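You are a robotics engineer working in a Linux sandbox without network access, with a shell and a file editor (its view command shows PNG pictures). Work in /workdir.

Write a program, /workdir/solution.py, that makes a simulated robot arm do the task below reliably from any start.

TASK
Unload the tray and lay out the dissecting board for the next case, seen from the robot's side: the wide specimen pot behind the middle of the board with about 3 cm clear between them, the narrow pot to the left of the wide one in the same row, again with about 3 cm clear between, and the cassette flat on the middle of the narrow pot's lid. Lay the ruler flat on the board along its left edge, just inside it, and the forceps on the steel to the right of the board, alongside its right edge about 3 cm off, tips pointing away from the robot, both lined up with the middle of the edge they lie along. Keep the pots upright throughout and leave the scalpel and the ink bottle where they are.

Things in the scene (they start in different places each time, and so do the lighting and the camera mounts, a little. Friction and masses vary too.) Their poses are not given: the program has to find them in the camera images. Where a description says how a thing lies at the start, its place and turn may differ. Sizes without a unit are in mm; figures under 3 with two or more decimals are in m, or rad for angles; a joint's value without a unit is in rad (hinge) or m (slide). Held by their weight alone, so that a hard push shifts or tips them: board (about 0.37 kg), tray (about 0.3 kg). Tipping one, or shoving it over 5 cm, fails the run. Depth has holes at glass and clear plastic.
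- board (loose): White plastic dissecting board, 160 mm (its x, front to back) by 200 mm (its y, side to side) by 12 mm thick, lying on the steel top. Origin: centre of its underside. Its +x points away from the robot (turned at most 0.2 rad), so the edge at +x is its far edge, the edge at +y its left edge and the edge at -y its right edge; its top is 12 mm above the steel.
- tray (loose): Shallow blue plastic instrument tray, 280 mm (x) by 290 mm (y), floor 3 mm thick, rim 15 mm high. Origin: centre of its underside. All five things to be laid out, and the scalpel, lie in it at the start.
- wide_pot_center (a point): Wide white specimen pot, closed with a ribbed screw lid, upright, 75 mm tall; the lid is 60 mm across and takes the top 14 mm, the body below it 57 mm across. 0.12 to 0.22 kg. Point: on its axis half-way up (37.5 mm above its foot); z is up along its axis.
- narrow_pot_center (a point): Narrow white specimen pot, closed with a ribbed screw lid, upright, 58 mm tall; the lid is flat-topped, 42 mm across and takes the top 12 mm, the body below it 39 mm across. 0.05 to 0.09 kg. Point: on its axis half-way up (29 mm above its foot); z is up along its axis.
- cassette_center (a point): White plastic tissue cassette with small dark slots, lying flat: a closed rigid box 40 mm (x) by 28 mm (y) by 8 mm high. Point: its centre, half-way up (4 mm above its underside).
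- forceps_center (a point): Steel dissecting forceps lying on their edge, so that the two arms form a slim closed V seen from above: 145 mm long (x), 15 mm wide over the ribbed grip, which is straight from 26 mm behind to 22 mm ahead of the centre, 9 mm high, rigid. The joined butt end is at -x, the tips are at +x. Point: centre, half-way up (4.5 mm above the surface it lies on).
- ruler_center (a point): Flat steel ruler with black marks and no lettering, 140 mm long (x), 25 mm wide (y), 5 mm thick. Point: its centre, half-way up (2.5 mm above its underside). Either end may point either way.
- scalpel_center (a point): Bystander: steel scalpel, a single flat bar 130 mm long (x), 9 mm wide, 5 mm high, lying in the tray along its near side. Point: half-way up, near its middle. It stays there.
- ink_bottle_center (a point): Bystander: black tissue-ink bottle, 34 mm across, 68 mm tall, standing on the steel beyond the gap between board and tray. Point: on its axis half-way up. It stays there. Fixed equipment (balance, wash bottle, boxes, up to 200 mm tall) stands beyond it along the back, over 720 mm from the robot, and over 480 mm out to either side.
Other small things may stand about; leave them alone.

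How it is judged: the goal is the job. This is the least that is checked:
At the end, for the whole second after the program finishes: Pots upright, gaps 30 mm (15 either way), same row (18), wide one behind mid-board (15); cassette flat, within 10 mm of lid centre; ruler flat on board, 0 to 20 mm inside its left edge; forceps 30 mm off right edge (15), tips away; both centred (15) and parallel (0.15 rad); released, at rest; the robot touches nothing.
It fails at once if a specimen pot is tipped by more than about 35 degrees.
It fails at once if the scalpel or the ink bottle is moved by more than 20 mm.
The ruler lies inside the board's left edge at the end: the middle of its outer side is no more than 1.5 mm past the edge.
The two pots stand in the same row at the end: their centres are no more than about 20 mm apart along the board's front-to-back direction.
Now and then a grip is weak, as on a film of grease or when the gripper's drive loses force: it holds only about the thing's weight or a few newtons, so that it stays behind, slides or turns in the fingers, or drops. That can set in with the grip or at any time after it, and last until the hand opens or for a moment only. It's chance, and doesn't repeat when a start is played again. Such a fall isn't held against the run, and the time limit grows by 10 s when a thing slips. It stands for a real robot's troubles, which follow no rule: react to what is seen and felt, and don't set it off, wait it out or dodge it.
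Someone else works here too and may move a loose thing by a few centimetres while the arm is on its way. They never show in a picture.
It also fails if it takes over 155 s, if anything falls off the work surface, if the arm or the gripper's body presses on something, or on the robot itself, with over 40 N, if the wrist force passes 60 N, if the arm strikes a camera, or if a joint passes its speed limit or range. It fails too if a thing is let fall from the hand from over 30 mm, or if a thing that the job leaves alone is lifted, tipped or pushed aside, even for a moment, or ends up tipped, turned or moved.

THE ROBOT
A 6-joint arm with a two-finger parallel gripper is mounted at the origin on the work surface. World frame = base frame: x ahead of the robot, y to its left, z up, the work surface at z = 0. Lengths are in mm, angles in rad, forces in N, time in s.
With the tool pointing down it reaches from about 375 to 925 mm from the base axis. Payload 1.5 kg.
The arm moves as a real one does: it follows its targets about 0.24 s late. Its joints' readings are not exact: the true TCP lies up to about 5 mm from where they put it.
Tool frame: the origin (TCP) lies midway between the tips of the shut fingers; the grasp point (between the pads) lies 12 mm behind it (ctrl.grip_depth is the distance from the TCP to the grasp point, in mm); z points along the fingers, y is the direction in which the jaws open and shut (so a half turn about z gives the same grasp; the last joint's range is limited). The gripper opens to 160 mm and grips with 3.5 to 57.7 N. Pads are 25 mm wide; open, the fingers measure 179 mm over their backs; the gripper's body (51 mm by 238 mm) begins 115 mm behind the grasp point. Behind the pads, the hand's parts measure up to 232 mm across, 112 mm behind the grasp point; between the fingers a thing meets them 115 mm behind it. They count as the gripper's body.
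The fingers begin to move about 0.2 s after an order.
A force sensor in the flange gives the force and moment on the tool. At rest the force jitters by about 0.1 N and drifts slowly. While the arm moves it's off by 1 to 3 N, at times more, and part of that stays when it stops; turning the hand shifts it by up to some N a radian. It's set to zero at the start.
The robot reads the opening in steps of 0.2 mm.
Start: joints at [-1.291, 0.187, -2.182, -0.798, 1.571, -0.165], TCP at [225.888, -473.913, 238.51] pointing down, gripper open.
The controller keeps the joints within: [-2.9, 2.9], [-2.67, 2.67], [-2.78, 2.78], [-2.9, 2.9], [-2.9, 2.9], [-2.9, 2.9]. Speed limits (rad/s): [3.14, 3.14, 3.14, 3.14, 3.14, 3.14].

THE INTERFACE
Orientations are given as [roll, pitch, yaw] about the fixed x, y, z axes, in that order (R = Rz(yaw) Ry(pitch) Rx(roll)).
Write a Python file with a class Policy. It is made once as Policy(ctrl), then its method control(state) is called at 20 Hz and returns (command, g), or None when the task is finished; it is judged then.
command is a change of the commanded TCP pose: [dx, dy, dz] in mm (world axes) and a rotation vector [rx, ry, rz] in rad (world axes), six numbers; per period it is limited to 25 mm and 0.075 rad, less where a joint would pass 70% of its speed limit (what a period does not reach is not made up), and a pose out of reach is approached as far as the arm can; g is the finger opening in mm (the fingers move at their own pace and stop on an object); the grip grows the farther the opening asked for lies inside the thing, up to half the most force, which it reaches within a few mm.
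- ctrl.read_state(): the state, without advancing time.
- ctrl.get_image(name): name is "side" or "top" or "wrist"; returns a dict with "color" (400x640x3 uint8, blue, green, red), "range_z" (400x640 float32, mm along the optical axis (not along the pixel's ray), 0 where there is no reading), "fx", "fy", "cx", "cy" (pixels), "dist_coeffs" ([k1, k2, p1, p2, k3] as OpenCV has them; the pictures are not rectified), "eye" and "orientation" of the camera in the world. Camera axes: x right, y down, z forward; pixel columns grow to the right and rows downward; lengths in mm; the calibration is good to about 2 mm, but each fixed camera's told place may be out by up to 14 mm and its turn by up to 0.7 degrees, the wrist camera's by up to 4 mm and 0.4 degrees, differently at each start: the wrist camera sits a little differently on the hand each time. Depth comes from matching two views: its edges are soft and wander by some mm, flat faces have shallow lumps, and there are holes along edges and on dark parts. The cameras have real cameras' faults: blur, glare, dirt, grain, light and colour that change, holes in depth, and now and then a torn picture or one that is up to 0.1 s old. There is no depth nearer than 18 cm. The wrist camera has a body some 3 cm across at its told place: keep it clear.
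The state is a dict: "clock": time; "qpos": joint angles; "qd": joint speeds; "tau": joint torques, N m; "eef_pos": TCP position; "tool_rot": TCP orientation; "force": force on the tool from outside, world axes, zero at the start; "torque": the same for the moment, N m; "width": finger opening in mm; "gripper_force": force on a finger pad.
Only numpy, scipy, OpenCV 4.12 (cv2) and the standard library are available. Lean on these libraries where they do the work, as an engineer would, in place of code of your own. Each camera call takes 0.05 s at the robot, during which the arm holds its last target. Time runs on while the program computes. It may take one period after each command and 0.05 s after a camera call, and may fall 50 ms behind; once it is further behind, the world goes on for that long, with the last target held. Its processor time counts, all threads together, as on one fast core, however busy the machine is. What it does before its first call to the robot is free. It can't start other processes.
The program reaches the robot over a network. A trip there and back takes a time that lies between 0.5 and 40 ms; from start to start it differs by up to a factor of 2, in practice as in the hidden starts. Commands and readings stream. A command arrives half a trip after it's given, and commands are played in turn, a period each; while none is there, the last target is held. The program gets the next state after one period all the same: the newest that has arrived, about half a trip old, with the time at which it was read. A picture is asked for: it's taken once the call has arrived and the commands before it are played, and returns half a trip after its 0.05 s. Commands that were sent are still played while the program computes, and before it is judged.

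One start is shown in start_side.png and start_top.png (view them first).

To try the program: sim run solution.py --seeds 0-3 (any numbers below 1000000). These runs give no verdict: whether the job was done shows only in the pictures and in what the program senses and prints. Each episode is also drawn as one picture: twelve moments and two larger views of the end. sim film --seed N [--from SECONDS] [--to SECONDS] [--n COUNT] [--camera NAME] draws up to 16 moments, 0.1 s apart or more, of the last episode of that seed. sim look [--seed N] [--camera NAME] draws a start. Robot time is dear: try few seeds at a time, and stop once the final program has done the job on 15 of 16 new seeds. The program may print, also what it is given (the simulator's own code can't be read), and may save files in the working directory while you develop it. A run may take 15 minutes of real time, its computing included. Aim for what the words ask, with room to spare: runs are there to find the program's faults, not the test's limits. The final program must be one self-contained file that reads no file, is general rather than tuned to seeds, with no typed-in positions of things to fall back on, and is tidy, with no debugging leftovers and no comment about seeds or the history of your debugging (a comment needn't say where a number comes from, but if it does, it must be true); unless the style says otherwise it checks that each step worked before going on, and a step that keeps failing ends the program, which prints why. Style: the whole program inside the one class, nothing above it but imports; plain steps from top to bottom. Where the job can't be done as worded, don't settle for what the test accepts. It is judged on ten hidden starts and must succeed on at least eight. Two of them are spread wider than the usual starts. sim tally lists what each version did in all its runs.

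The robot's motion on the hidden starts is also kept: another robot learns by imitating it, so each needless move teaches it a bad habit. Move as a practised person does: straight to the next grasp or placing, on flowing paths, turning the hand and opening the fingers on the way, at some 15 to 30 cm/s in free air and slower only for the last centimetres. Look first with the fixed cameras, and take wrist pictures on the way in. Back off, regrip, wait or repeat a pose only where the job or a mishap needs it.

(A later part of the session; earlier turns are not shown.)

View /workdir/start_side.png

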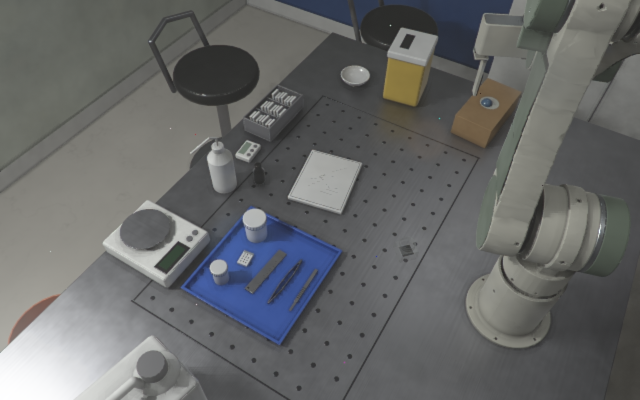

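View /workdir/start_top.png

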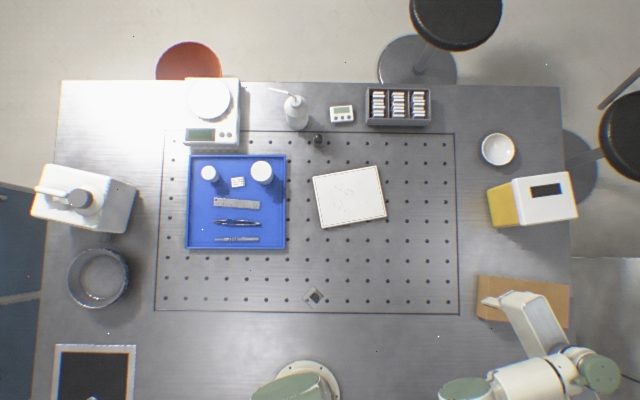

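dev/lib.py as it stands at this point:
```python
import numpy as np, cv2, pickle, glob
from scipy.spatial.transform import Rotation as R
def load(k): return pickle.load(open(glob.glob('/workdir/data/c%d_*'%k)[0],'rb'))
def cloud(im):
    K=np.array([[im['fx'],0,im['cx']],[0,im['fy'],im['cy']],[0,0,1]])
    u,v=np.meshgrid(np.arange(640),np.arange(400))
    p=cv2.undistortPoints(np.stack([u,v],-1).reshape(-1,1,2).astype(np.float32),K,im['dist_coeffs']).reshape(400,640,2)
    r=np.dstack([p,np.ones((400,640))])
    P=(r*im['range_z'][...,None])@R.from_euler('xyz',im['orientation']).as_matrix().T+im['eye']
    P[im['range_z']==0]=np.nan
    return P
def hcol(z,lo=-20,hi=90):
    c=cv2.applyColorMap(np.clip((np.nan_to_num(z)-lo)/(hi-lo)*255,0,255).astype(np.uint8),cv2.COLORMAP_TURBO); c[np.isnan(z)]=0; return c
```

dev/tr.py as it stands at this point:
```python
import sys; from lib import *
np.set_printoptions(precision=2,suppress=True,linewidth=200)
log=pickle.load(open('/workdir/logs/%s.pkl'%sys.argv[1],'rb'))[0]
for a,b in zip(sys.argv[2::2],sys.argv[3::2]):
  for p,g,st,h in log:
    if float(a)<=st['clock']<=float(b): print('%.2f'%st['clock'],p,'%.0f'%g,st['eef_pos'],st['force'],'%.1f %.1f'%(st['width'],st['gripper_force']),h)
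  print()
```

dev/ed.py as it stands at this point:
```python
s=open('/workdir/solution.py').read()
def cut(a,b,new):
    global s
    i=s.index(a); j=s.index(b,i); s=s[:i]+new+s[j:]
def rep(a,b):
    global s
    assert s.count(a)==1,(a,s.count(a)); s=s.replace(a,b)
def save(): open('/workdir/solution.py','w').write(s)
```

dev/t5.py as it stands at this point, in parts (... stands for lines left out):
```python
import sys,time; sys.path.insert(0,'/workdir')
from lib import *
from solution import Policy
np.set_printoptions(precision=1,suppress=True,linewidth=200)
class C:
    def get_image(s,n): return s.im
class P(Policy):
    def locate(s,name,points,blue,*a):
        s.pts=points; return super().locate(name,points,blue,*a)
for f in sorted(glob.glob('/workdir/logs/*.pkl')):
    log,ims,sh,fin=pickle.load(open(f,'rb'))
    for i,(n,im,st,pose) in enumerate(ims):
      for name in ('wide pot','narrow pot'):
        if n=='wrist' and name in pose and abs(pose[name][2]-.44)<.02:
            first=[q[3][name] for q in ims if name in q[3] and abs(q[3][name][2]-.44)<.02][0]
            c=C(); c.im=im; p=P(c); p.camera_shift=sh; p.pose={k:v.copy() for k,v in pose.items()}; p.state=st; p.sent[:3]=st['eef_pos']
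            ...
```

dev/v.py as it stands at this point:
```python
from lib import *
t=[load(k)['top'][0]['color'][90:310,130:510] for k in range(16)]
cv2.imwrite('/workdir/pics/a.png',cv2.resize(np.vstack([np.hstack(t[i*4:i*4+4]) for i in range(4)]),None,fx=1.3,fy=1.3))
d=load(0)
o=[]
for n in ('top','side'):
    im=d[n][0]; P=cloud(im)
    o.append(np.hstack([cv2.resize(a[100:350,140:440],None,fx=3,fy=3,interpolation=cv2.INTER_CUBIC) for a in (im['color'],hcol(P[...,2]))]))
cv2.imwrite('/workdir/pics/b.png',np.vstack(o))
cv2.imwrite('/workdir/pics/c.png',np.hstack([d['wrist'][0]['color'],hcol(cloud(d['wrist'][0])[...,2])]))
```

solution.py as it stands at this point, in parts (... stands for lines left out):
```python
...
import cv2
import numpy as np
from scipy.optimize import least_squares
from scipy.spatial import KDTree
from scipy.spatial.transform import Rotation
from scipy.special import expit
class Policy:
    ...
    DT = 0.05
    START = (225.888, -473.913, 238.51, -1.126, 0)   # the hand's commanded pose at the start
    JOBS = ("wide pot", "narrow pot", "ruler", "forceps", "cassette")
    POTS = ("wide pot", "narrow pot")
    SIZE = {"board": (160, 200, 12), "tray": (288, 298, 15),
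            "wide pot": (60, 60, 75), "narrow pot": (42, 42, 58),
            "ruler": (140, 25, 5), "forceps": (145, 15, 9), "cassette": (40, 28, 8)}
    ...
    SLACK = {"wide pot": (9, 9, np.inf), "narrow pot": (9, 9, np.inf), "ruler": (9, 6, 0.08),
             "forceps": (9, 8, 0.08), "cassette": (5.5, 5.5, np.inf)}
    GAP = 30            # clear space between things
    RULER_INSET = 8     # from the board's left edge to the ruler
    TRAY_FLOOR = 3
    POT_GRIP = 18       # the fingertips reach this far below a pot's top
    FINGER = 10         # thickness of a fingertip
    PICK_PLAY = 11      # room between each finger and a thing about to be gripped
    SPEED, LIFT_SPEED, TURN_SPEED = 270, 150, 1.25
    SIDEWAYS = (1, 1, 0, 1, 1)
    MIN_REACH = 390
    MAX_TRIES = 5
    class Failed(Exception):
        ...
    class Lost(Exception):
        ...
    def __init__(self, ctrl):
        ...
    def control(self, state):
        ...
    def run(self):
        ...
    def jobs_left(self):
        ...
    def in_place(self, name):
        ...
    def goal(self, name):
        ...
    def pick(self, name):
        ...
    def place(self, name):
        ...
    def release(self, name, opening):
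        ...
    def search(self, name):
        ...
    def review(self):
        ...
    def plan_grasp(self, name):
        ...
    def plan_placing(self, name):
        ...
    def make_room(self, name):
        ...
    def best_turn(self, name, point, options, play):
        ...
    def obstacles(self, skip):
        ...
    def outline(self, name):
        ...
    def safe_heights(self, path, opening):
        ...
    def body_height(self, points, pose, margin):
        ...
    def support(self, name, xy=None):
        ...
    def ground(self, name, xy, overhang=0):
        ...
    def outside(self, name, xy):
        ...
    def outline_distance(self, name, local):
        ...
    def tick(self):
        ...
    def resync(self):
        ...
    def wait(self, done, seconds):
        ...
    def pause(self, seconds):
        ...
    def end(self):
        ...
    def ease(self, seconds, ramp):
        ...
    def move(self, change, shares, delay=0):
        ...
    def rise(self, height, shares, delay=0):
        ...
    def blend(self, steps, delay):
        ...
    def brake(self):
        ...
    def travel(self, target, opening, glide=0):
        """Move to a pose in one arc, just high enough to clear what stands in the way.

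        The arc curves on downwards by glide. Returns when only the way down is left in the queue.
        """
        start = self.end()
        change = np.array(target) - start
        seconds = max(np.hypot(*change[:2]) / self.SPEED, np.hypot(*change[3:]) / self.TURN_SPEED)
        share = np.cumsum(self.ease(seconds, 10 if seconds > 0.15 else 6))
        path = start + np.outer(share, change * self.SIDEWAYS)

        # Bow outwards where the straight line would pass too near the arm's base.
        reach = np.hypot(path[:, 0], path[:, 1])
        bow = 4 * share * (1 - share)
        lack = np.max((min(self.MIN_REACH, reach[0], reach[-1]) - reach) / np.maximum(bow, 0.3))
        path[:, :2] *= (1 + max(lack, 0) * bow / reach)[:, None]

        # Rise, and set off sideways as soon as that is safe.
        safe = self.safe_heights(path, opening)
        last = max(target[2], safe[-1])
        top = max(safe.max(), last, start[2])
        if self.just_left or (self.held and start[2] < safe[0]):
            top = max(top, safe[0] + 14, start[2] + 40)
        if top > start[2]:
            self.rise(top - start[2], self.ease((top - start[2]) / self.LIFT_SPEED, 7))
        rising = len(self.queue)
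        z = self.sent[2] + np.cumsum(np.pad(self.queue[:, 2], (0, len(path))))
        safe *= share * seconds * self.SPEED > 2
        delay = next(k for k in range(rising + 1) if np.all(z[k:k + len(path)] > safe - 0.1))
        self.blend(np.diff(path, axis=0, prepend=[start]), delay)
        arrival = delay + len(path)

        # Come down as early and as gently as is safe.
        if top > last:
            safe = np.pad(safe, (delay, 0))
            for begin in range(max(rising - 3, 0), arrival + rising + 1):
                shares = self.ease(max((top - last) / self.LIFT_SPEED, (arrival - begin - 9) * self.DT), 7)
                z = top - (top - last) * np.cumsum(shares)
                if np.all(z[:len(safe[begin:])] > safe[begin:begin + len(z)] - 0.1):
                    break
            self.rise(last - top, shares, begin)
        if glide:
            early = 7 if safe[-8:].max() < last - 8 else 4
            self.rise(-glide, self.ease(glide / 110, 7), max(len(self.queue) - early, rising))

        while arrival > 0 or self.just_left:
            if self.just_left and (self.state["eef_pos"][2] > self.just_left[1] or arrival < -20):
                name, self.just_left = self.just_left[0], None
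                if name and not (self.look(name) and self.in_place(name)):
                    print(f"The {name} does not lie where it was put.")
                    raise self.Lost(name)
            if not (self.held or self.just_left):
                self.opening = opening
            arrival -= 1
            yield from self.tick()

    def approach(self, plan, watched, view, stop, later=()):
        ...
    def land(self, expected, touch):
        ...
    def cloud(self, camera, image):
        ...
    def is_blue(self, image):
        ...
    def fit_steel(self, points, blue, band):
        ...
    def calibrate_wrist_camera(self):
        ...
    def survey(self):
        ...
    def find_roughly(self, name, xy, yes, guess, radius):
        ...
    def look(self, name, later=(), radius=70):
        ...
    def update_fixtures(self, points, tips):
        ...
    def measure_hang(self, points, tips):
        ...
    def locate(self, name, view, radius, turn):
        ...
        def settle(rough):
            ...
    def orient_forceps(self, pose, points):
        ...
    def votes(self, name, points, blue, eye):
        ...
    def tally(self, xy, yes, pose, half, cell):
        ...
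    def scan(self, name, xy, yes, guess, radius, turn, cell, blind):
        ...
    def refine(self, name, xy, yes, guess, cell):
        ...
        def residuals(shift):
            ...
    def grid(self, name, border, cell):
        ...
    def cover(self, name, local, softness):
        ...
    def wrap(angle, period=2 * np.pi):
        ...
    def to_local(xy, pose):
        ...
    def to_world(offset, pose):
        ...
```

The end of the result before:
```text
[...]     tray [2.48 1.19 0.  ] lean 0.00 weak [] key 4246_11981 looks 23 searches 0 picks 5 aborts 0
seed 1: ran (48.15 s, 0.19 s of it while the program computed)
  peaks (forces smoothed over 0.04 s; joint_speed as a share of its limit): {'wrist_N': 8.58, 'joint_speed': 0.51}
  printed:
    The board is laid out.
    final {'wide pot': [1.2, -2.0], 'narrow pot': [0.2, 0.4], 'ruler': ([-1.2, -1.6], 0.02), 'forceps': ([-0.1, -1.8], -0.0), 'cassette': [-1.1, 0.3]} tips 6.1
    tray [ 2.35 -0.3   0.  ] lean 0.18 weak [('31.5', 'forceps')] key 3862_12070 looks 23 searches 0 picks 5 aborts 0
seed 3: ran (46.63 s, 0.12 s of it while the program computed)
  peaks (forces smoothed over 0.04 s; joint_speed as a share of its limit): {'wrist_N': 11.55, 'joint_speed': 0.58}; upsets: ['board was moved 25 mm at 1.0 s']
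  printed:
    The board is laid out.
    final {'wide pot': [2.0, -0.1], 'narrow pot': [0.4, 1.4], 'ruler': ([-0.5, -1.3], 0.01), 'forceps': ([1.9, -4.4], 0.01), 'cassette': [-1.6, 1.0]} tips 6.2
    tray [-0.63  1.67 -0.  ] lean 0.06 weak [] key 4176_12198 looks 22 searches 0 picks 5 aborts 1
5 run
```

```bash
cd /workdir; sed -n '/picked True w 14/,$p' logs/4212_12079.txt | grep -E "board|forceps|landed"; sed -n '/picked True w 14/,$p' logs/4176_12198.txt | grep -E "board|forceps|landed"; sed -n '/picked True w 24/,/pick cass/p' logs/4066*.txt
cat > dev/mont.py <<'E'
import sys; sys.path.insert(0,'/workdir')
from lib import *
from solution import Policy
# last wrist picture of each run, straightened on the board's plane (2 px per mm), with the wanted layout drawn in
o=[]
for f in sorted(glob.glob('/workdir/logs/*.pkl')):
    log,ims,sh,fin=pickle.load(open(f,'rb')); im=ims[-1][1]; b=fin['board']; Rm=R.from_euler('xyz',im['orientation']); eye=im['eye']+Rm.apply(sh)
    K=np.array([[im['fx'],0,im['cx']],[0,im['fy'],im['cy']],[0,0,1]]); S=1.6
    v,u=np.indices((int(290*S),int(300*S))); x=190-v/S; y=130-u/S
    z=np.where(x>90,np.where(y>42,62,75),np.where(y<-108,8,13))
    X=np.dstack([b[0]+np.cos(b[2])*x-np.sin(b[2])*y,b[1]+np.sin(b[2])*x+np.cos(b[2])*y,z]).reshape(-1,3)
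    q=cv2.projectPoints(Rm.inv().apply(X-eye),np.zeros(3),np.zeros(3),K,im['dist_coeffs'])[0].reshape(*x.shape,2).astype(np.float32)
    c=cv2.remap(im['color'],q,None,cv2.INTER_CUBIC); c=cv2.normalize(c,None,0,255,cv2.NORM_MINMAX)
    P=lambda x,y:(int((130-y)*S),int((190-x)*S))
    cv2.circle(c,P(140,0),int(30*S),(0,0,255)); cv2.circle(c,P(140,81),int(21*S),(0,0,255))
    for xx in(-80,80):
        cv2.drawMarker(c,P(xx,-137.5),(0,0,255),0,8)
        for yy in(-100,100): cv2.drawMarker(c,P(xx,yy),(0,0,255),0,8)
    cv2.putText(c,f[-14:-4],(5,15),0,.5,(0,255,255)); o.append(c)
n=4
while len(o)%n: o.append(o[0]*0)
cv2.imwrite('/workdir/pics/a.png',np.vstack([np.hstack(o[i:i+n]) for i in range(0,len(o),n)]))
E
python3 dev/mont.py; python3 dev/tr.py 4066_12149 35.3 37.5
```

View /workdir/pics/a.png

```text
 31.13    #16 board OK [ 571.52 -256.89    0.14] d [ 1.16 -3.03  0.01]  mis 0.01 seen 0.77 4ms 
 32.06 landed dz 2.0 [-0.47  1.01  7.01] hang 2.0 zerr 1.3 plane -0.1
 32.91    #17 board OK [ 571.69 -254.45    0.13] d [ 0.17  2.44 -0.01]  mis 0.00 seen 0.56 3ms 
 32.91    #17 forceps OK [ 591.2  -391.56    0.14] d [ 0.54 -0.53  0.  ]  mis 0.07 seen 0.50 19ms tips 5.3
 36.62 landed dz 1.7 [ 0.74 -0.06  0.05] hang 0.0 zerr 1.3 plane -0.1
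 39.57    #19 board OK [ 569.69 -252.89    0.14] d [-1.99  1.56  0.01]  mis 0.04 seen 0.33 3ms 
 40.95 landed dz 0.8 [-0.11  0.92  3.72] hang 2.0 zerr 1.3 plane -0.2
 41.75    #20 board no [ 569.69 -252.89    0.14] d [0. 0. 0.]  mis 0.01 seen 0.16 3ms 
 42.83    #21 board OK [ 570.13 -253.48    0.13] d [ 0.44 -0.59 -0.01]  mis 0.00 seen 0.99 4ms 
 43.12    #21 forceps OK [ 589.21 -392.6     0.15] d [-1.99 -1.04  0.01]  mis 0.06 seen 0.58 7ms tips 5.5
 33.64    #16 board OK [ 350.04 -272.75    0.02] d [ 1.4  -2.62  0.01]  mis 0.00 seen 0.74 4ms 
 34.56 landed dz 1.1 [-1.87  1.46  5.93] hang 2.0 zerr -0.0 plane 1.8
 35.36    #17 board OK [ 350.28 -271.51    0.02] d [0.24 1.24 0.  ]  mis 0.00 seen 0.55 4ms 
 35.36    #17 forceps OK [ 354.29 -408.41    0.03] d [ 0.97 -0.2   0.01]  mis 0.07 seen 0.51 23ms tips 6.1
 38.95 landed dz 1.7 [-1.61  0.41 -0.37] hang 0.0 zerr -0.0 plane 1.9
 41.75    #19 board OK [ 349.71 -268.54    0.02] d [-0.57  2.97 -0.01]  mis 0.02 seen 0.45 4ms 
 43.12 landed dz 0.6 [-2.95  0.89  6.79] hang 2.0 zerr -0.0 plane 2.4
 43.92    #20 board no [ 349.71 -268.54    0.02] d [0. 0. 0.]  mis 0.03 seen 0.23 3ms 
 44.99    #21 board OK [ 349.13 -270.87    0.02] d [-0.58 -2.33  0.  ]  mis 0.01 seen 0.97 8ms 
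 45.26    #21 forceps OK [ 351.37 -408.      0.02] d [-2.91  0.41 -0.01]  mis 0.08 seen 0.69 6ms tips 6.2
 23.75 picked True w 24.341 F 28.8 hang 1.1 [462.2  266.14   4.9   -1.32   0.  ] [ 0.63  0.27 -0.01]
 26.25    #14 board OK [ 500.68 -308.43    0.1 ] d [-0.65  0.6   0.  ]  mis 0.00 seen 0.95 7ms 
 27.38 landed dz 0.0 [-2.96  3.52  8.16] hang 1.1 zerr 0.8 plane 1.8
 27.63 pick forceps
 28.23    #15 board OK [ 500.28 -308.95    0.1 ] d [-0.4  -0.52 -0.  ]  mis 0.00 seen 0.81 4ms 
 28.23    #15 ruler OK [ 492.89 -229.1     0.08] d [ 0.01  0.21 -0.01]  mis 0.01 seen 0.44 20ms 
 30.16    #16 tray OK [519.36 270.36   0.11] d [ 0.5  -0.55 -0.  ]  mis 0.04 seen 0.62 6ms 
 30.16 ends 0.0(0) 4.4(68) z 60
 30.16    #16 forceps OK [518.57 277.78   1.8 ] d [-1.32  4.55  0.  ]  mis 0.06 seen 0.71 16ms tips 5.6
 30.28    #16 cassette OK [611.   200.3    0.25] d [-0.05  1.54  0.  ]  mis 0.01 seen 0.84 4ms 
 30.43    #17 tray OK [518.62 274.6    0.12] d [-0.74  4.24  0.  ]  mis 0.03 seen 0.60 8ms 
 30.43 ends 0.0(0) 4.6(77) z 41
 30.43    #17 forceps OK [518.22 277.88   1.8 ] d [-0.35  0.1  -0.  ]  mis 0.10 seen 0.63 18ms tips 7.1
 31.22 landed dz 2.4 [-4.5   2.08 -0.78] hang 0.0 zerr 0.8 plane 1.7
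 31.62 picked True w 14.701 F 28.9 hang 2.0 [518.22 277.88   5.8    1.8    0.  ] [0.26 0.07 0.5 ]
 34.97    #18 board OK [ 501.97 -312.87    0.1 ] d [ 1.69 -3.92  0.  ]  mis 0.00 seen 0.61 3ms 
 35.24    #19 board OK [ 500.18 -310.56    0.13] d [-1.8   2.31  0.02]  mis 0.00 seen 0.44 3ms 
 36.17 landed dz -0.0 [-6.38  9.51  8.85] hang 2.0 zerr 0.8 plane 1.9
 36.42 pick cassette
35.37 [ 515.93 -447.12   26.83    0.11    0.35] 5 [ 513.49 -444.75   33.92] [-0.98  1.25 -0.68] 14.7 28.8 forceps
35.42 [ 516.37 -446.34   24.9     0.11    0.33] 5 [ 513.48 -445.17   31.09] [-1.33  2.11 -2.01] 14.7 28.8 forceps
35.47 [ 516.81 -445.55   21.92    0.12    0.31] 5 [ 513.62 -444.94   28.78] [-1.59  2.82 -1.72] 14.7 28.8 forceps
35.52 [ 517.06 -445.11   18.26    0.12    0.3 ] 5 [ 514.07 -445.25   27.73] [-1.4   2.53 -1.59] 14.7 28.8 forceps
35.57 [ 517.12 -445.     14.39    0.13    0.3 ] 5 [ 514.72 -445.36   26.93] [-1.    2.71 -1.41] 14.7 28.8 forceps
35.62 [ 517.12 -445.     10.73    0.13    0.3 ] 5 [ 515.35 -445.4    26.16] [-1.53  2.8  -1.51] 14.7 28.8 forceps
35.67 [ 517.12 -445.      7.75    0.13    0.3 ] 5 [ 516.61 -445.28   25.51] [-0.87  2.98 -0.72] 14.7 28.8 forceps
35.72 [ 517.12 -445.      5.81    0.13    0.3 ] 5 [ 517.69 -445.38   24.45] [-1.07  2.72 -0.38] 14.7 28.8 forceps
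35.77 [ 517.12 -445.      4.93    0.13    0.3 ] 5 [ 518.03 -445.9    22.58] [-1.06  2.18 -0.51] 14.7 28.8 forceps
35.82 [ 517.12 -445.      4.72    0.13    0.3 ] 5 [ 517.99 -446.17   19.75] [-1.45  2.24 -0.67] 14.7 28.8 forceps
35.87 [ 517.12 -445.      4.72    0.13    0.3 ] 5 [ 517.72 -445.86   16.12] [-1.81  2.37 -1.33] 14.7 28.8 forceps
35.92 [ 517.12 -445.      4.72    0.13    0.3 ] 5 [ 517.2  -445.25   12.26] [-1.7   2.76 -1.3 ] 14.7 28.8 forceps
35.97 [ 517.12 -445.      4.72    0.13    0.3 ] 5 [ 516.61 -444.66    8.9 ] [-1.91  3.16 -1.67] 14.7 28.8 forceps
36.02 [ 517.12 -445.      4.72    0.13    0.3 ] 5 [ 516.34 -444.34    6.67] [-1.03  2.08 -2.32] 14.7 28.8 forceps
36.07 [ 517.12 -445.      6.33    0.13    0.3 ] 5 [ 516.47 -444.46    5.92] [-4.66  6.91  6.48] 14.7 30.5 forceps
36.12 [ 517.12 -445.      7.02    0.13    0.3 ] 5 [ 516.62 -444.59    5.93] [-5.7   7.24  6.15] 14.7 30.5 forceps
36.17 [ 517.12 -445.      8.22    0.13    0.3 ] 22 [ 516.65 -444.62    5.9 ] [-6.38  9.51  8.85] 14.7 31.4 None
36.22 [ 517.12 -445.      8.22    0.13    0.3 ] 22 [ 516.65 -444.63    5.88] [-7.69 10.39 10.05] 14.7 32.1 None
36.27 [ 517.12 -445.      8.22    0.13    0.3 ] 22 [ 516.66 -444.63    5.89] [-7.46 10.24  9.35] 14.7 31.6 None
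36.32 [ 517.12 -445.      8.22    0.13    0.3 ] 22 [ 516.65 -444.62    5.92] [-6.93  8.99  6.95] 14.7 30.9 None
36.37 [ 517.12 -445.      8.22    0.13    0.3 ] 22 [ 517.18 -444.78    6.14] [-1.07  2.4  -0.95] 14.7 28.8 None
36.42 [ 517.12 -445.      8.47    0.13    0.3 ] 22 [ 517.26 -445.02    6.72] [-1.52  2.   -0.34] 16.1 0.0 None
36.47 [ 517.12 -445.      9.55    0.13    0.3 ] 22 [ 517.48 -445.11    7.2 ] [-1.19  1.98 -0.45] 19.8 0.0 None
36.52 [ 517.12 -445.     12.06    0.13    0.3 ] 22 [ 517.55 -445.24    7.68] [-1.22  2.45 -0.85] 21.0 0.0 None
36.57 [ 517.15 -444.81   16.24    0.13    0.3 ] 22 [ 517.64 -445.38    8.01] [-1.26  2.53 -0.59] 21.4 0.0 None
36.62 [ 517.28 -443.92   21.86    0.13    0.3 ] 22 [ 517.59 -445.39    8.24] [-1.36  2.36 -0.69] 21.7 0.0 None
36.67 [ 517.6  -441.66   28.31    0.13    0.3 ] 22 [ 517.42 -445.25    8.51] [-1.16  2.47 -1.29] 21.7 0.0 None
36.72 [ 518.22 -437.42   35.01    0.13    0.3 ] 22 [ 517.08 -444.96    9.12] [-1.17  2.48 -1.67] 21.7 0.0 None
36.77 [ 519.18 -430.83   41.7     0.13    0.29] 22 [ 516.75 -444.64   10.64] [-0.89  2.02 -1.47] 21.7 0.0 None
36.82 [ 520.48 -421.9    48.16    0.13    0.29] 22 [ 516.5  -444.39   13.51] [-1.01  1.84 -1.36] 21.7 0.0 None
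36.87 [ 522.07 -410.99   53.77    0.13    0.28] 22 [ 516.24 -444.12   17.8 ] [-0.63  1.88 -1.4 ] 21.7 0.0 None
36.92 [ 523.85 -398.71   57.96    0.13    0.28] 22 [ 516.28 -443.06   23.25] [-1.35  0.88 -1.54] 21.7 0.0 None
36.97 [ 525.74 -385.73   60.47    0.14    0.27] 22 [ 516.96 -440.22   29.4 ] [-1.01  1.4  -0.97] 21.7 0.0 None
37.02 [ 527.66 -372.56   61.55    0.14    0.27] 50 [ 518.09 -435.47   35.8 ] [-0.8   1.48 -0.32] 21.7 0.0 None
37.15 [ 529.57 -359.4    61.8     0.14    0.26] 50 [ 522.23 -414.58   51.58] [-1.83  2.2   0.43] 21.7 0.0 None
37.20 [ 531.49 -346.23   61.8     0.14    0.25] 50 [ 524.4  -405.35   55.88] [-0.65  3.64 -0.19] 21.7 0.0 None
37.25 [ 533.4  -333.06   61.8     0.15    0.25] 50 [ 525.51 -398.29   58.58] [-0.19  2.23  0.02] 21.7 0.0 None
37.30 [ 535.32 -319.89   61.8     0.15    0.24] 50 [ 525.65 -391.51   59.84] [-0.92  1.2  -0.06] 21.7 0.0 None
37.35 [ 537.23 -306.72   61.8     0.15    0.24] 50 [ 526.72 -382.27   60.36] [-1.53  0.68 -0.3 ] 23.1 0.0 None
37.40 [ 539.15 -293.55   61.8     0.15    0.23] 50 [ 528.36 -371.07   60.54] [-1.25  1.44 -0.67] 29.9 0.0 None
37.45 [ 541.07 -280.38   61.8     0.16    0.22] 50 [ 529.97 -359.2    60.63] [-1.19  2.01 -0.29] 38.8 0.0 None
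37.50 [ 542.98 -267.21   61.8     0.16    0.22] 50 [ 531.77 -346.84   60.77] [-0.34  2.32 -0.68] 46.0 0.0 None
```

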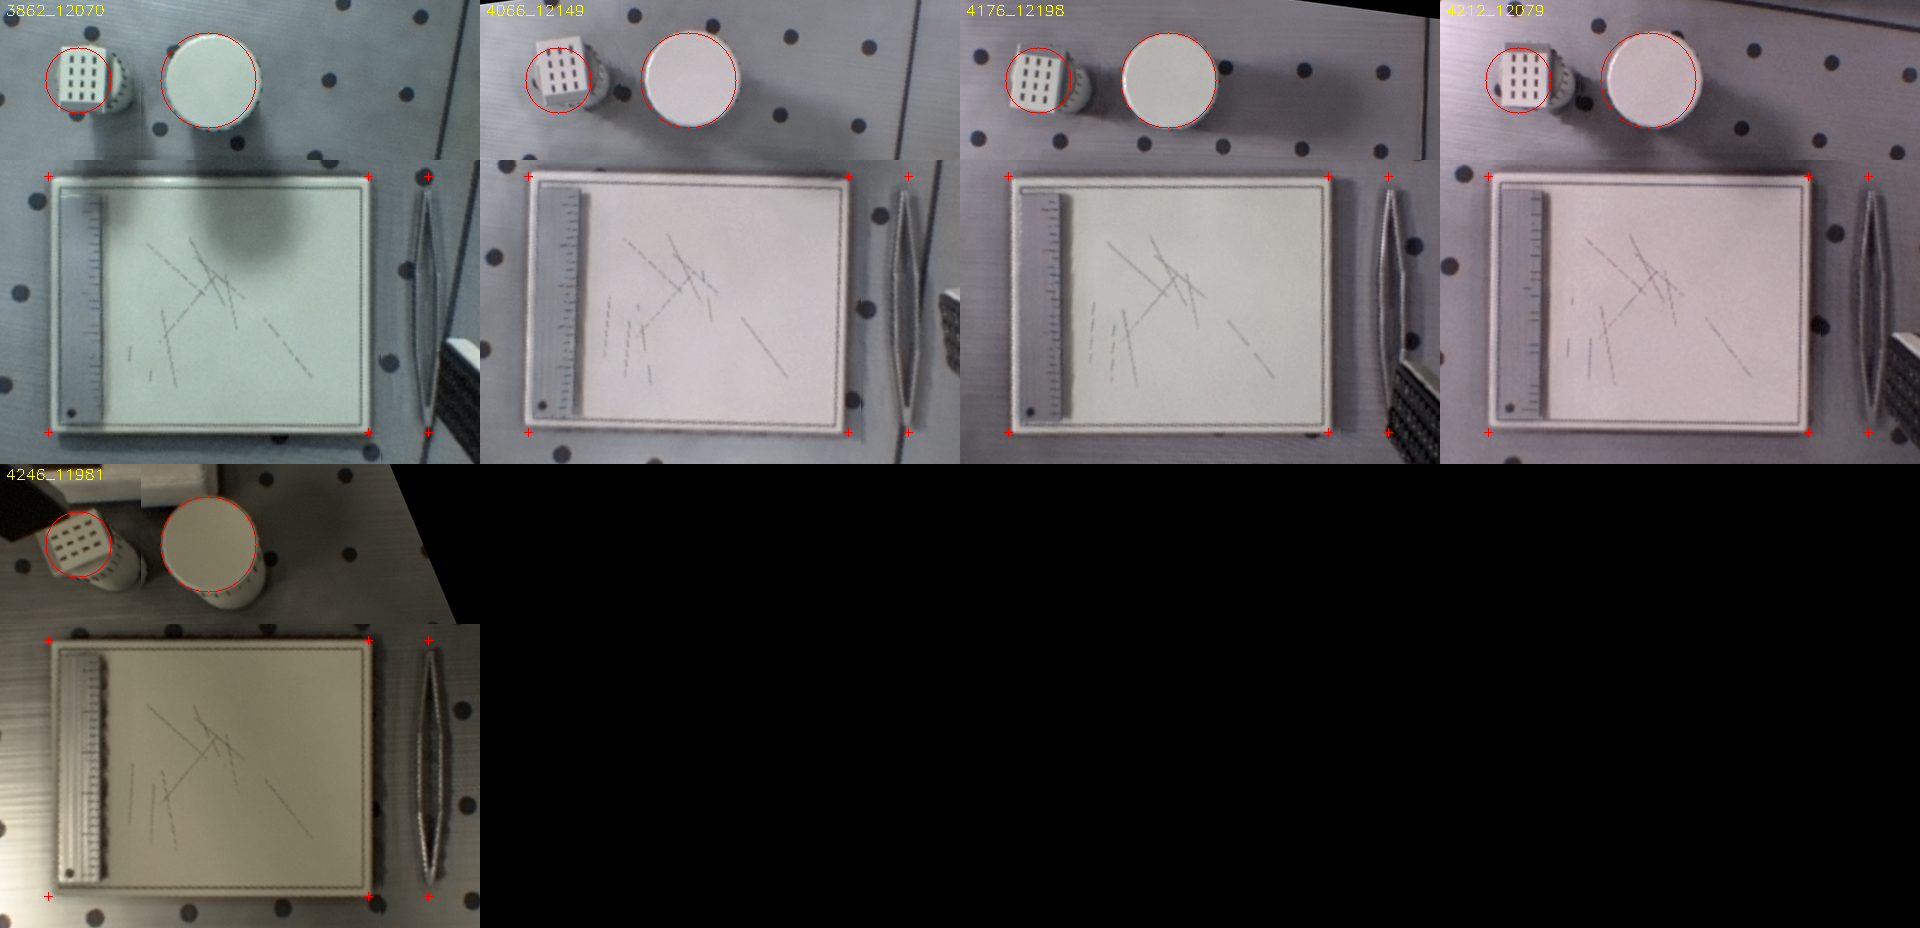

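```bash
cd /workdir/dev; cat > t8.py <<'E'
import sys; sys.path.insert(0,'/workdir')
from lib import *
from solution import Policy
import re
class C:
    def get_image(s,n): return s.q.pop(0)
A=[]
for f in sorted(glob.glob('/workdir/old/*.pkl')+glob.glob('/workdir/logs/*.pkl')):
    log,ims,sh,fin=pickle.load(open(f,'rb')); t=np.array([l[2]['clock'] for l in log]); X=np.array([l[2]['eef_pos'] for l in log])
    c=C(); p=Policy(c); p.camera_shift=sh
    for i in range(4,len(ims)-1):
        a,b=ims[i],ims[i+1]
        if 0<b[2]['clock']-a[2]['clock']<.4:
            k=np.searchsorted(t,a[2]['clock']); v=(X[k]-X[k-1])/(t[k]-t[k-1])
            for name in('board','wide pot','forceps','cassette','ruler','narrow pot'):
                if name in b[3] and np.hypot(*(b[3][name][:2]-X[k][:2]))<(160 if name=='board' else 25):
                    r=[]
                    for x in(a,b):
                        p.pose={q:w.copy() for q,w in b[3].items()}; c.q=[x[1]]
                        if p.look(name): r.append(p.pose[name][:2])
                    if len(r)==2: A.append((*v[:2],*(r[0]-r[1]))); break
A=np.array(A); np.set_printoptions(precision=1,suppress=True); print(A); print((A[:,:2]*A[:,2:]).sum()/(A[:,:2]**2).sum())
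E
python3 t8.py; python3 - <<'E'
from ed import *
rep('''        safe *= share''','''        clear = safe[0] - 8
        safe *= share''')
rep('''        while arrival > 0 or self.just_left:
''','''        # The fingers keep still until they are clear, and the thing just let go is checked in passing.
        while arrival > 0 or self.just_left or not (self.held or self.opening == opening):
''')
rep("if not (self.held or self.just_left):","if not (self.held or self.just_left) and (self.state[\"eef_pos\"][2] > clear or arrival < -20):")
save()
E
cat > inj.py <<'E'

B2=Policy
class Policy(B2):
    def __init__(s,c):
        super().__init__(c); s.done=set(); s.n=0; s.t=0; s.fooled=set()
    def pick(s,n):
        if n in s.pose and n not in s.fooled and n!='wide pot':
            s.fooled.add(n); a=s.rng.uniform(0,6.3); s.pose[n]=s.pose[n]+(28*np.cos(a),28*np.sin(a),s.rng.uniform(-.2,.2))
        return (yield from super().pick(n))
    def control(s,st):
        r=super().control(st)
        if r is None: return r
        if not hasattr(s,'rng2'): pass
        s.t=s.t+1 if s.held else 0
        if s.t==1: s.when=s.rng.integers(12,48)
        if s.held in DROP and s.held not in s.done and s.t==s.when: s.done.add(s.held); s.n=4; s.w=s.held_width+4; s.say('INJECT',s.held,st['eef_pos'])
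        if s.n: s.n-=1; return r[0],s.w
        return r
    def survey(s):
        super().survey(); s.rng=np.random.default_rng(int(s.pose['board'][0]))
E
cd ..; mv logs/* old; (cat solution.py dev/wrap.py; echo "DROP=Base.JOBS"; cat dev/inj.py) > dev/inject.py; sim run dev/inject.py --seeds 20-23
```

```text
[[  43.5  156.4    0.3   -0.2]
 [  -0.9 -171.5   -0.1    0.2]
 [  -6.4 -171.9    0.2   -3.5]
 [  75.6  156.7   -0.4   -0.2]
 [ -17.   172.2    0.4   -0.1]
 [  -1.1 -173.5    2.1   -2.4]
 [  32.9  153.5    0.2    0.1]
 [  84.4  152.8    0.4   -0.1]
 [  33.2 -172.6   -0.4   -0.2]
 [ 113.4  123.3    0.5   -0.3]
 [  49.5  155.6    0.8    0.1]
 [  30.8  166.     0.2   -0.2]
 [  53.6  153.9   -0.2   -0.4]
 [   2.5 -168.2   -0.3    0.1]
 [   2.5  161.8   -0.1   -0.1]
 [  26.2  162.3    1.3   -0.5]
 [   1.3   84.9    0.1    0. ]
 [  18.9  164.2   -0.    -0.1]
 [  82.8  146.4   -0.    -0.4]
 [ -37.6  163.5   -0.2    0.3]
 [  22.2  144.7    0.2   -0.4]
 [  12.8 -168.2   -0.3    0. ]
 [ -38.7  158.8    0.1   -0.1]
 [ 149.6   86.7   -0.6   -0.3]
 [  24.4  172.8   -1.     0.5]
 [  18.6  171.3    0.    -0.2]
 [ 142.2  112.6    0.5    0.4]
 [  16.   175.1    0.6   -0.3]
 [  74.3  156.7    0.4   -0.1]
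 [  33.6 -164.8   -0.3    0.3]
 [ -23.6  169.3    0.2    0.2]
 [  75.5  156.5   -0.4   -0.5]
 [ -16.1  172.9    0.1   -0. ]
 [ 114.   128.8    0.1    0.4]
 [  59.   161.6    1.5   -0.3]
 [  -9.2 -172.4   -0.2    0.3]
 [  84.2  153.     0.6   -0.5]
 [  33.  -167.1   -0.     0.1]
 [ -23.   153.3   -0.     0.1]
 [   6.8 -171.6   -0.    -0.2]
 [  23.6 -170.5   -0.2    1. ]
 [  16.4  173.     0.4   -0.1]
 [   4.1   -6.6   -0.     0.2]
 [ 113.   123.2    0.3   -0. ]
 [  49.9  155.1    0.8   -0.1]
 [  31.5  165.2   -0.1   -0.1]
 [   8.5    3.5    0.     0. ]
 [ 126.   129.     0.5    0.1]
 [  35.1  172.9   -0.3   -0.2]
 [  80.5  155.1    0.6   -0.5]
 [ 145.    91.     0.7   -0.4]
 [  18.4  170.1   -0.5    0.5]]
0.0004459666391864925
seed 20: ran (24.72 s, 0.23 s of it while the program computed)
  peaks (forces smoothed over 0.04 s; joint_speed as a share of its limit): {'wrist_N': 5.17, 'joint_speed': 0.25}; upsets: ['board was moved 26 mm at 1.4 s']
  printed:
    The wide pot slipped out of the fingers.
    The narrow pot slipped out of the fingers.
    Stopped: cannot find the narrow pot
    final {'wide pot': [0.6, -0.0], 'narrow pot': [-47.6, 365.9], 'ruler': ([-60.5, 450.5], -1.31), 'forceps': ([-3.9, 673.2], 1.77), 'cassette': [-9.0, 16.4]} tips 1.6
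    tray [ 0.4  -0.09  0.  ] lean 0.00 weak [('7.5', 'wide pot'), ('19.9', 'narrow pot')] key 4238_12213 looks 14 searches 2 picks 3 aborts 3
seed 21: ran (10.55 s, 0.13 s of it while the program computed)
  peaks (forces smoothed over 0.04 s; joint_speed as a share of its limit): {'wrist_N': 3.38, 'joint_speed': 0.15}
  printed:
    The wide pot slipped out of the fingers.
    Stopped: cannot find the wide pot
    final {'wide pot': [0.6, -35.2], 'narrow pot': [6.9, -501.5], 'ruler': ([80.6, -548.8], -1.55), 'cassette': [1.3, 74.5]} tips 0.0
    tray [0. 0. 0.] lean 0.00 weak [('6.0', 'wide pot')] key 4228_12058 looks 8 searches 1 picks 1 aborts 1
seed 22: ran (11.36 s, 0.14 s of it while the program computed)
  peaks (forces smoothed over 0.04 s; joint_speed as a share of its limit): {'wrist_N': 3.6, 'joint_speed': 0.22}
  printed:
    The wide pot slipped out of the fingers.
    Stopped: cannot find the wide pot
    final {'wide pot': [-32.1, 365.3], 'narrow pot': [-0.1, -96.9], 'ruler': ([32.4, 342.1], -1.45), 'forceps': ([-26.0, 558.8], 1.68), 'cassette': [-21.0, 167.7]} tips 0.4
    tray [ 0.63 -0.98 -0.  ] lean 0.00 weak [('6.7', 'wide pot')] key 3904_11892 looks 9 searches 1 picks 1 aborts 1
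seed 23: stopped at 69.89 s: the program stopped with an error, or used up its computing time (69.89 s, 0.19 s of it while the program computed)
  peaks (forces smoothed over 0.04 s; joint_speed as a share of its limit): {'wrist_N': 12.24, 'joint_speed': 0.56}; upsets: ['board was moved 27 mm at 5.4 s']
  printed:
    Traceback (most recent call last):
      File "/workdir/dev/inject.py", line 871, in control
        r=super().control(st)
      File "/workdir/dev/inject.py", line 835, in control
        pickle.dump((s.log,s.ims,s.camera_shift,s.pose),open('/workdir/logs/%s.pkl'%key,'wb'))
        ~~~~~~~~~~~^^^^^^^^^^^^^^^^^^^^^^^^^^^^^^^^^^^^^^^^^^^^^^^^^^^^^^^^^^^^^^^^^^^^^^^^^^^
    OSError: [Errno 27] File too large
    The wide pot slipped out of the fingers.
    The narrow pot slipped out of the fingers.
    The ruler slipped out of the fingers.
    The forceps slipped out of the fingers.
    The cassette slipped out of the fingers.
    The board is laid out.
    final {'wide pot': [-0.2, 4.1], 'narrow pot': [-0.2, -1.7], 'ruler': ([0.7, 0.7], -0.01), 'forceps': ([2.9, -0.2], -0.02), 'cassette': [-0.3, -0.7]} tips 8.6
    tray [-0.15 -1.16  0.  ] lean 0.00 weak [('4.9', 'wide pot'), ('20.1', 'narrow pot'), ('35.2', 'ruler'), ('47.2', 'forceps'), ('61.3', 'cassette')] key 4124_12210 looks 39 searches 6 picks 10 aborts 10
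seed 20 drawn, picture: /workdir/pics/film_50_20.png
seed 21 drawn, picture: /workdir/pics/film_50_21.png
seed 22 drawn, picture: /workdir/pics/film_50_22.png
seed 23 drawn, picture: /workdir/pics/film_50_23.png
4 run
```

```bash
cd /workdir; rm logs/4124*.pkl; grep -A12 INJECT logs/4238*.txt logs/4228*.txt logs/3904*.txt -h; python3 -c "
import cv2,numpy as np
cv2.imwrite('pics/a.png',np.vstack([cv2.imread('pics/film_50_%d.png'%k)[675:] for k in (20,21,22)]))"
```

View /workdir/pics/a.png

```text
  7.23 INJECT wide pot [475.69  32.84 105.47]
  7.78 abort [ 497.39 -112.38  102.79]
  7.78 search wide pot
  8.73    #5 board OK [ 351.56 -212.43   -0.  ] d [-22.85  15.1    0.01]  mis 0.01 seen 0.91 11ms 
  8.73    #5 wide pot OK [494.33 -53.96   0.44] d [-3.06 58.42  0.  ]  mis 0.06 seen 1.00 44ms 
  8.73 pick wide pot
  9.52    #6 board OK [ 351.16 -213.56   -0.01] d [-0.4  -1.13 -0.01]  mis 0.00 seen 0.91 3ms 
  9.52    #6 wide pot OK [493.23 -53.03   0.44] d [-1.1   0.92  0.  ]  mis 0.03 seen 1.00 7ms 
  9.64    #6 narrow pot no [418.39 424.48   0.15] d [0. 0. 0.]  mis 0.00 seen 0.00 1ms 
  9.69    #6 ruler no [292.74 317.37  -1.31] d [0. 0. 0.]  mis 0.00 seen 0.00 11ms 
  9.74    #6 forceps no [349.53 325.37   1.77] d [0. 0. 0.]  mis 0.00 seen 0.00 11ms tips 0.2
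  9.79    #6 cassette no [435.79 248.82   0.1 ] d [0. 0. 0.]  mis 0.00 seen 0.00 5ms 
 10.44 landed dz 1.7 [-0.2  -0.06  0.1 ] hang 0.0 zerr 0.5 plane 2.9
--
 19.60 INJECT narrow pot [424.8  374.32  91.4 ]
 20.15 abort [444.76 232.65  90.76]
 20.15 search narrow pot
 21.10    #11 tray OK [352.07 324.75   0.14] d [ 1.59 -0.22  0.  ]  mis 0.04 seen 0.37 3ms 
 21.10    #11 narrow pot no [444.76 232.65   0.44] d [0. 0. 0.]  mis 0.00 seen 0.00 23ms 
 22.12    #12 tray OK [351.55 324.53   0.14] d [-0.52 -0.22 -0.  ]  mis 0.07 seen 0.50 19ms 
 22.12    #12 narrow pot no [444.76 232.65   0.44] d [0. 0. 0.]  mis 0.00 seen 0.00 36ms 
 23.25    #13 tray OK [351.6  324.82   0.14] d [ 0.05  0.29 -0.  ]  mis 0.09 seen 0.60 19ms 
 23.25    #13 narrow pot no [444.76 232.65   0.44] d [0. 0. 0.]  mis 0.00 seen 0.00 67ms 
--
  5.80 INJECT wide pot [606.64 -34.21 153.82]
  6.35 abort [624.65 109.78 109.82]
  6.35 search wide pot
  7.00    #5 board no [492.95 174.06  -0.18] d [0. 0. 0.]  mis 0.01 seen 0.30 3ms 
  7.00    #5 wide pot no [624.65 109.78   0.45] d [0. 0. 0.]  mis 0.00 seen 0.00 24ms 
  8.03    #6 board OK [493.36 168.3   -0.18] d [ 0.41 -5.75  0.01]  mis 0.00 seen 0.42 4ms 
  8.03    #6 wide pot no [624.65 109.78   0.45] d [0. 0. 0.]  mis 0.00 seen 0.00 39ms 
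  9.16    #7 board OK [493.01 168.01  -0.17] d [-0.34 -0.29  0.01]  mis 0.01 seen 0.45 4ms 
  9.16    #7 wide pot no [624.65 109.78   0.45] d [0. 0. 0.]  mis 0.00 seen 0.00 43ms 
--
  6.45 INJECT wide pot [565.48 308.53 124.3 ]
  7.00 abort [573.55 248.53 139.46]
  7.00 search wide pot
  7.90    #6 tray OK [500.91 304.14   0.09] d [ 0.31 -0.29 -0.  ]  mis 0.04 seen 0.44 3ms 
  7.90    #6 wide pot no [573.55 248.53   0.44] d [0. 0. 0.]  mis 0.00 seen 0.00 23ms 
  8.88    #7 tray OK [501.22 303.84   0.09] d [ 0.31 -0.31  0.  ]  mis 0.07 seen 0.55 19ms 
  8.88    #7 wide pot no [573.55 248.53   0.44] d [0. 0. 0.]  mis 0.00 seen 0.00 43ms 
  9.97    #8 tray OK [501.23 303.46   0.09] d [ 0.01 -0.38 -0.  ]  mis 0.10 seen 0.58 19ms 
  9.97    #8 wide pot no [573.55 248.53   0.44] d [0. 0. 0.]  mis 0.00 seen 0.00 51ms
```

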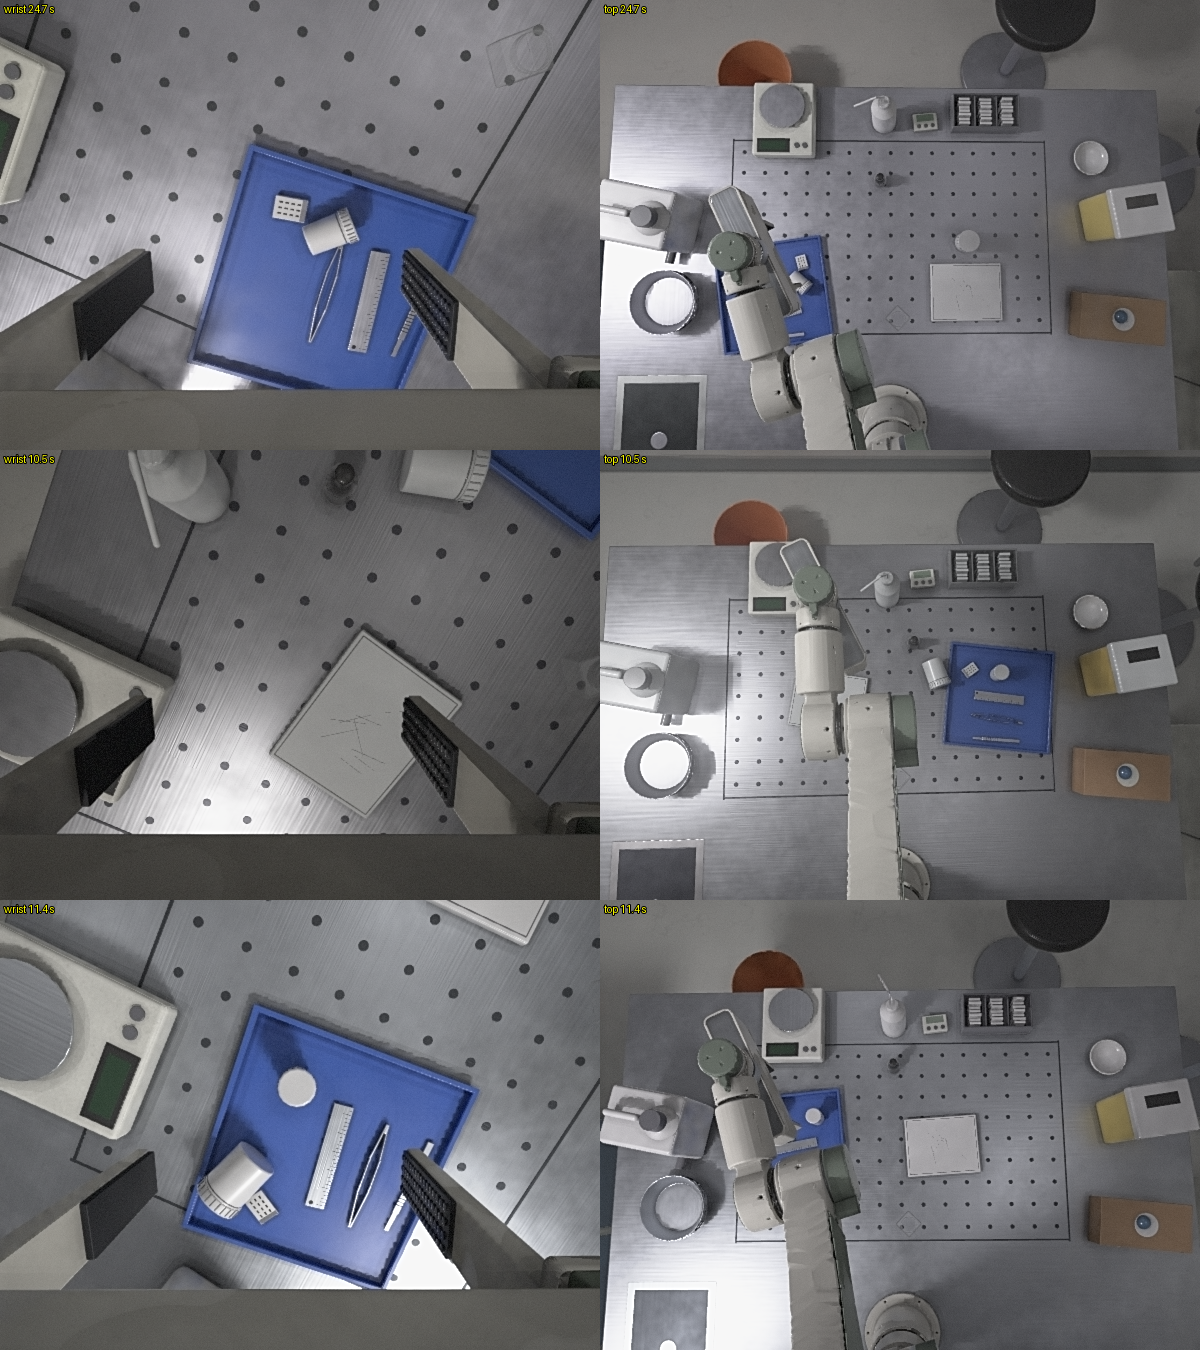

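```bash
cd /workdir; cat > dev/t9.py <<'E'
from lib import *
for f in sorted(glob.glob('/workdir/old/*.pkl')):
    log=pickle.load(open(f,'rb'))[0]; runs=[];cur=None
    for l in log:
        if l[3]:
            if cur is None: cur=[]; runs.append(cur)
            cur.append(l)
        else: cur=None
    for r in runs:
        g=np.array([l[2]['gripper_force'] for l in r]); w=np.where(g<25)[0]
        if len(w): print(f[-14:],r[0][3],'n',len(r),'weak',w[0],w[-1],'F %.1f'%np.median(g[w]),'z0 %.1f z1 %.1f'%(r[0][2]['eef_pos'][2],r[-1][2]['eef_pos'][2]))
E
python3 dev/t9.py; grep -h landed old/*.txt | awk '$4>2.9' | grep -v "hang 0.0"; ls old/*.pkl | wc -l; sed -n '/INJECT ruler/,$p' logs/4124*.txt | grep -vE "tray|board|ends" | head -60
```

```text
3862_12070.pkl forceps n 95 weak 4 94 F 14.4 z0 6.0 z1 3.8
3904_12045.pkl narrow pot n 99 weak 10 96 F 8.2 z0 46.0 z1 35.2
3938_12201.pkl wide pot n 90 weak 4 89 F 20.7 z0 63.2 z1 59.9
4021_11956.pkl narrow pot n 65 weak 45 46 F 6.0 z0 44.1 z1 48.8
4021_11956.pkl forceps n 82 weak 4 81 F 10.4 z0 3.1 z1 0.8
4055_11993.pkl narrow pot n 87 weak 4 86 F 11.4 z0 46.0 z1 40.2
4055_11993.pkl forceps n 67 weak 13 14 F 5.4 z0 6.0 z1 9.1
4215_12100.pkl cassette n 9 weak 3 8 F 1.1 z0 5.8 z1 11.1
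4246_11981.pkl ruler n 75 weak 4 74 F 18.5 z0 4.4 z1 13.4
4262_12192.pkl narrow pot n 84 weak 11 83 F 10.5 z0 45.9 z1 40.3
 17.57 landed dz 5.3 [-3.84  2.59 10.31] hang 40.0 zerr 0.5 plane -2.4
 31.48 landed dz 4.3 [0.67 0.53 4.96] hang 2.0 zerr 0.6 plane 2.8
18
 34.99 INJECT ruler [438.9  142.86  65.61]
 35.62 abort [459.76 279.09  56.23]
 35.62 search ruler
 36.67    #20 ruler OK [450.64 229.54  -0.26] d [ -9.12 -49.54  -0.07]  mis 0.01 seen 1.00 51ms 
 36.67 pick ruler
 37.40    #21 ruler OK [451.75 229.01  -0.24] d [ 1.11 -0.53  0.01]  mis 0.01 seen 0.60 11ms 
 37.52    #21 forceps no [ 434.98 -294.25    1.6 ] d [0. 0. 0.]  mis 0.00 seen 0.00 11ms tips 4.7
 37.58    #21 cassette no [ 505.47 -208.92    1.38] d [0. 0. 0.]  mis 0.00 seen 0.00 5ms 
 38.42 landed dz 0.4 [-5.27  2.24  6.91] hang 0.0 zerr 0.6 plane 2.9
 38.83 picked True w 24.341 F 28.9 hang 1.1 [451.75 229.01  13.68  -0.24   0.  ] [0.81 0.07 0.06]
 40.85 landed dz 0.3 [-4.46  2.45  6.43] hang 1.1 zerr 0.6 plane 2.8
 41.10 pick forceps
 41.70    #23 ruler OK [462.86 285.64  -0.18] d [ 0.63  0.27 -0.01]  mis 0.00 seen 0.70 24ms 
 43.98    #24 forceps OK [ 434.7  -291.55    1.6 ] d [ 9.87 28.8  -0.05]  mis 0.07 seen 0.63 71ms tips 6.2
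 43.98 abort [ 427.52 -299.66   61.62]
 44.12    #24 cassette OK [ 507.28 -211.45    1.4 ] d [ 1.81 -2.52  0.02]  mis 0.01 seen 1.00 10ms 
 44.47    #25 forceps OK [ 434.65 -291.37    1.6 ] d [-0.05  0.18 -0.  ]  mis 0.05 seen 0.65 19ms tips 7.9
 45.80 landed dz 1.8 [-8.4  -0.48 -0.59] hang 0.0 zerr 0.6 plane 2.6
 46.20 picked True w 14.701 F 28.8 hang 2.0 [ 434.65 -291.37    5.58    1.6     0.  ] [ 0.21 -0.16  0.45]
 46.95 INJECT forceps [ 435.8  -268.14   49.17]
 47.50 abort [ 433.36 -137.41   56.31]
 47.50 search forceps
 48.40    #26 forceps OK [ 433.82 -193.55    1.13] d [  0.46 -56.14   0.28]  mis 0.03 seen 0.44 47ms tips 7.9
 48.40 pick forceps
 49.53    #27 forceps OK [ 434.91 -192.83    1.14] d [1.09 0.72 0.01]  mis 0.02 seen 0.39 12ms tips 7.9
 49.66    #27 cassette OK [ 506.27 -211.47    1.4 ] d [-1.01 -0.03 -0.01]  mis 0.01 seen 1.00 5ms 
 50.36 landed dz 1.9 [-7.46  1.04 -0.09] hang 0.0 zerr 0.6 plane 2.4
 50.76 picked True w 14.701 F 28.9 hang 2.0 [ 434.91 -192.83    5.58    1.14    0.  ] [ 0.25 -0.17  0.47]
 53.78 landed dz -1.4 [-3.38  2.82  5.55] hang 2.0 zerr 0.6 plane 1.9
 54.03 pick cassette
 54.58    #29 forceps OK [429.08  72.37  -0.18] d [ 1.11  0.36 -0.01]  mis 0.10 seen 0.55 19ms tips 8.3
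 56.01    #30 cassette no [ 509.33 -183.64    1.33] d [0. 0. 0.]  mis 0.16 seen 0.00 27ms 
 56.01    #30 cassette no [ 509.33 -183.64    1.33] d [0. 0. 0.]  mis 0.16 seen 0.00 43ms 
 56.29    #31 cassette no [ 509.33 -183.64    1.33] d [0. 0. 0.]  mis 0.01 seen 0.27 31ms 
 56.29    #31 cassette no [ 509.33 -183.64    1.33] d [0. 0. 0.]  mis 0.01 seen 0.27 43ms 
 56.29 abort [ 506.72 -181.02   42.15]
 56.29 search cassette
 57.48    #32 cassette OK [ 505.92 -210.73    1.37] d [ -3.41 -27.09   0.04]  mis 0.02 seen 1.00 35ms 
 57.96    #33 cassette OK [ 506.52 -210.71    1.4 ] d [0.6  0.02 0.03]  mis 0.03 seen 1.00 8ms 
 59.08 landed dz 2.2 [-7.21  0.41  0.01] hang 0.0 zerr 0.6 plane 3.2
 59.48 picked True w 27.474 F 28.9 hang 2.0 [ 506.52 -210.71    5.58    1.4     0.  ] [ 0.28 -0.3   0.56]
 61.03 INJECT cassette [550.38  11.24 137.  ]
 61.58 abort [578.04 152.59 137.34]
 61.58 search cassette
 62.53    #34 cassette OK [600.85 107.07   1.27] d [ 22.81 -45.52  -0.13]  mis 0.01 seen 1.00 31ms 
 62.53 pick cassette
 63.26    #35 cassette OK [601.48 107.48   1.28] d [0.63 0.41 0.01]  mis 0.00 seen 0.71 7ms 
 64.28 landed dz 2.2 [-7.75  0.9  -0.41] hang 0.0 zerr 0.6 plane 3.4
 64.68 picked True w 27.715 F 28.9 hang 2.0 [601.48 107.48   2.58   1.28   0.  ] [0.32 0.06 0.55]
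 66.33    #36 narrow pot OK [599.13 264.83   0.44] d [-1.94 -1.95  0.  ]  mis 0.02 seen 0.76 3ms 
 67.67 landed dz 1.0 [-9.15  0.58  6.02] hang 2.0 zerr 0.6 plane 3.5
 68.47    #37 cassette OK [598.74 264.22   1.25] d [-0.39 -0.62 -0.03]  mis 0.01 seen 0.82 11ms 
 69.68    #38 wide pot OK [585.1  185.39   0.44] d [-1.21 -2.19  0.  ]  mis 0.09 seen 0.70 7ms 
 69.73    #38 narrow pot OK [601.52 263.49   0.44] d [ 2.39 -1.35  0.  ]  mis 0.04 seen 0.99 3ms 
 69.78    #38 ruler OK [463.08 284.61  -0.18] d [ 0.21 -1.04 -0.  ]  mis 0.01 seen 1.00 9ms 
 69.83    #38 forceps OK [424.55  70.52  -0.19] d [-4.54 -1.85 -0.  ]  mis 0.10 seen 0.85 31ms tips 8.6
 69.88    #38 cassette OK [600.4  263.04   1.29] d [ 1.66 -1.18  0.04]  mis 0.08 seen 1.00 5ms
```

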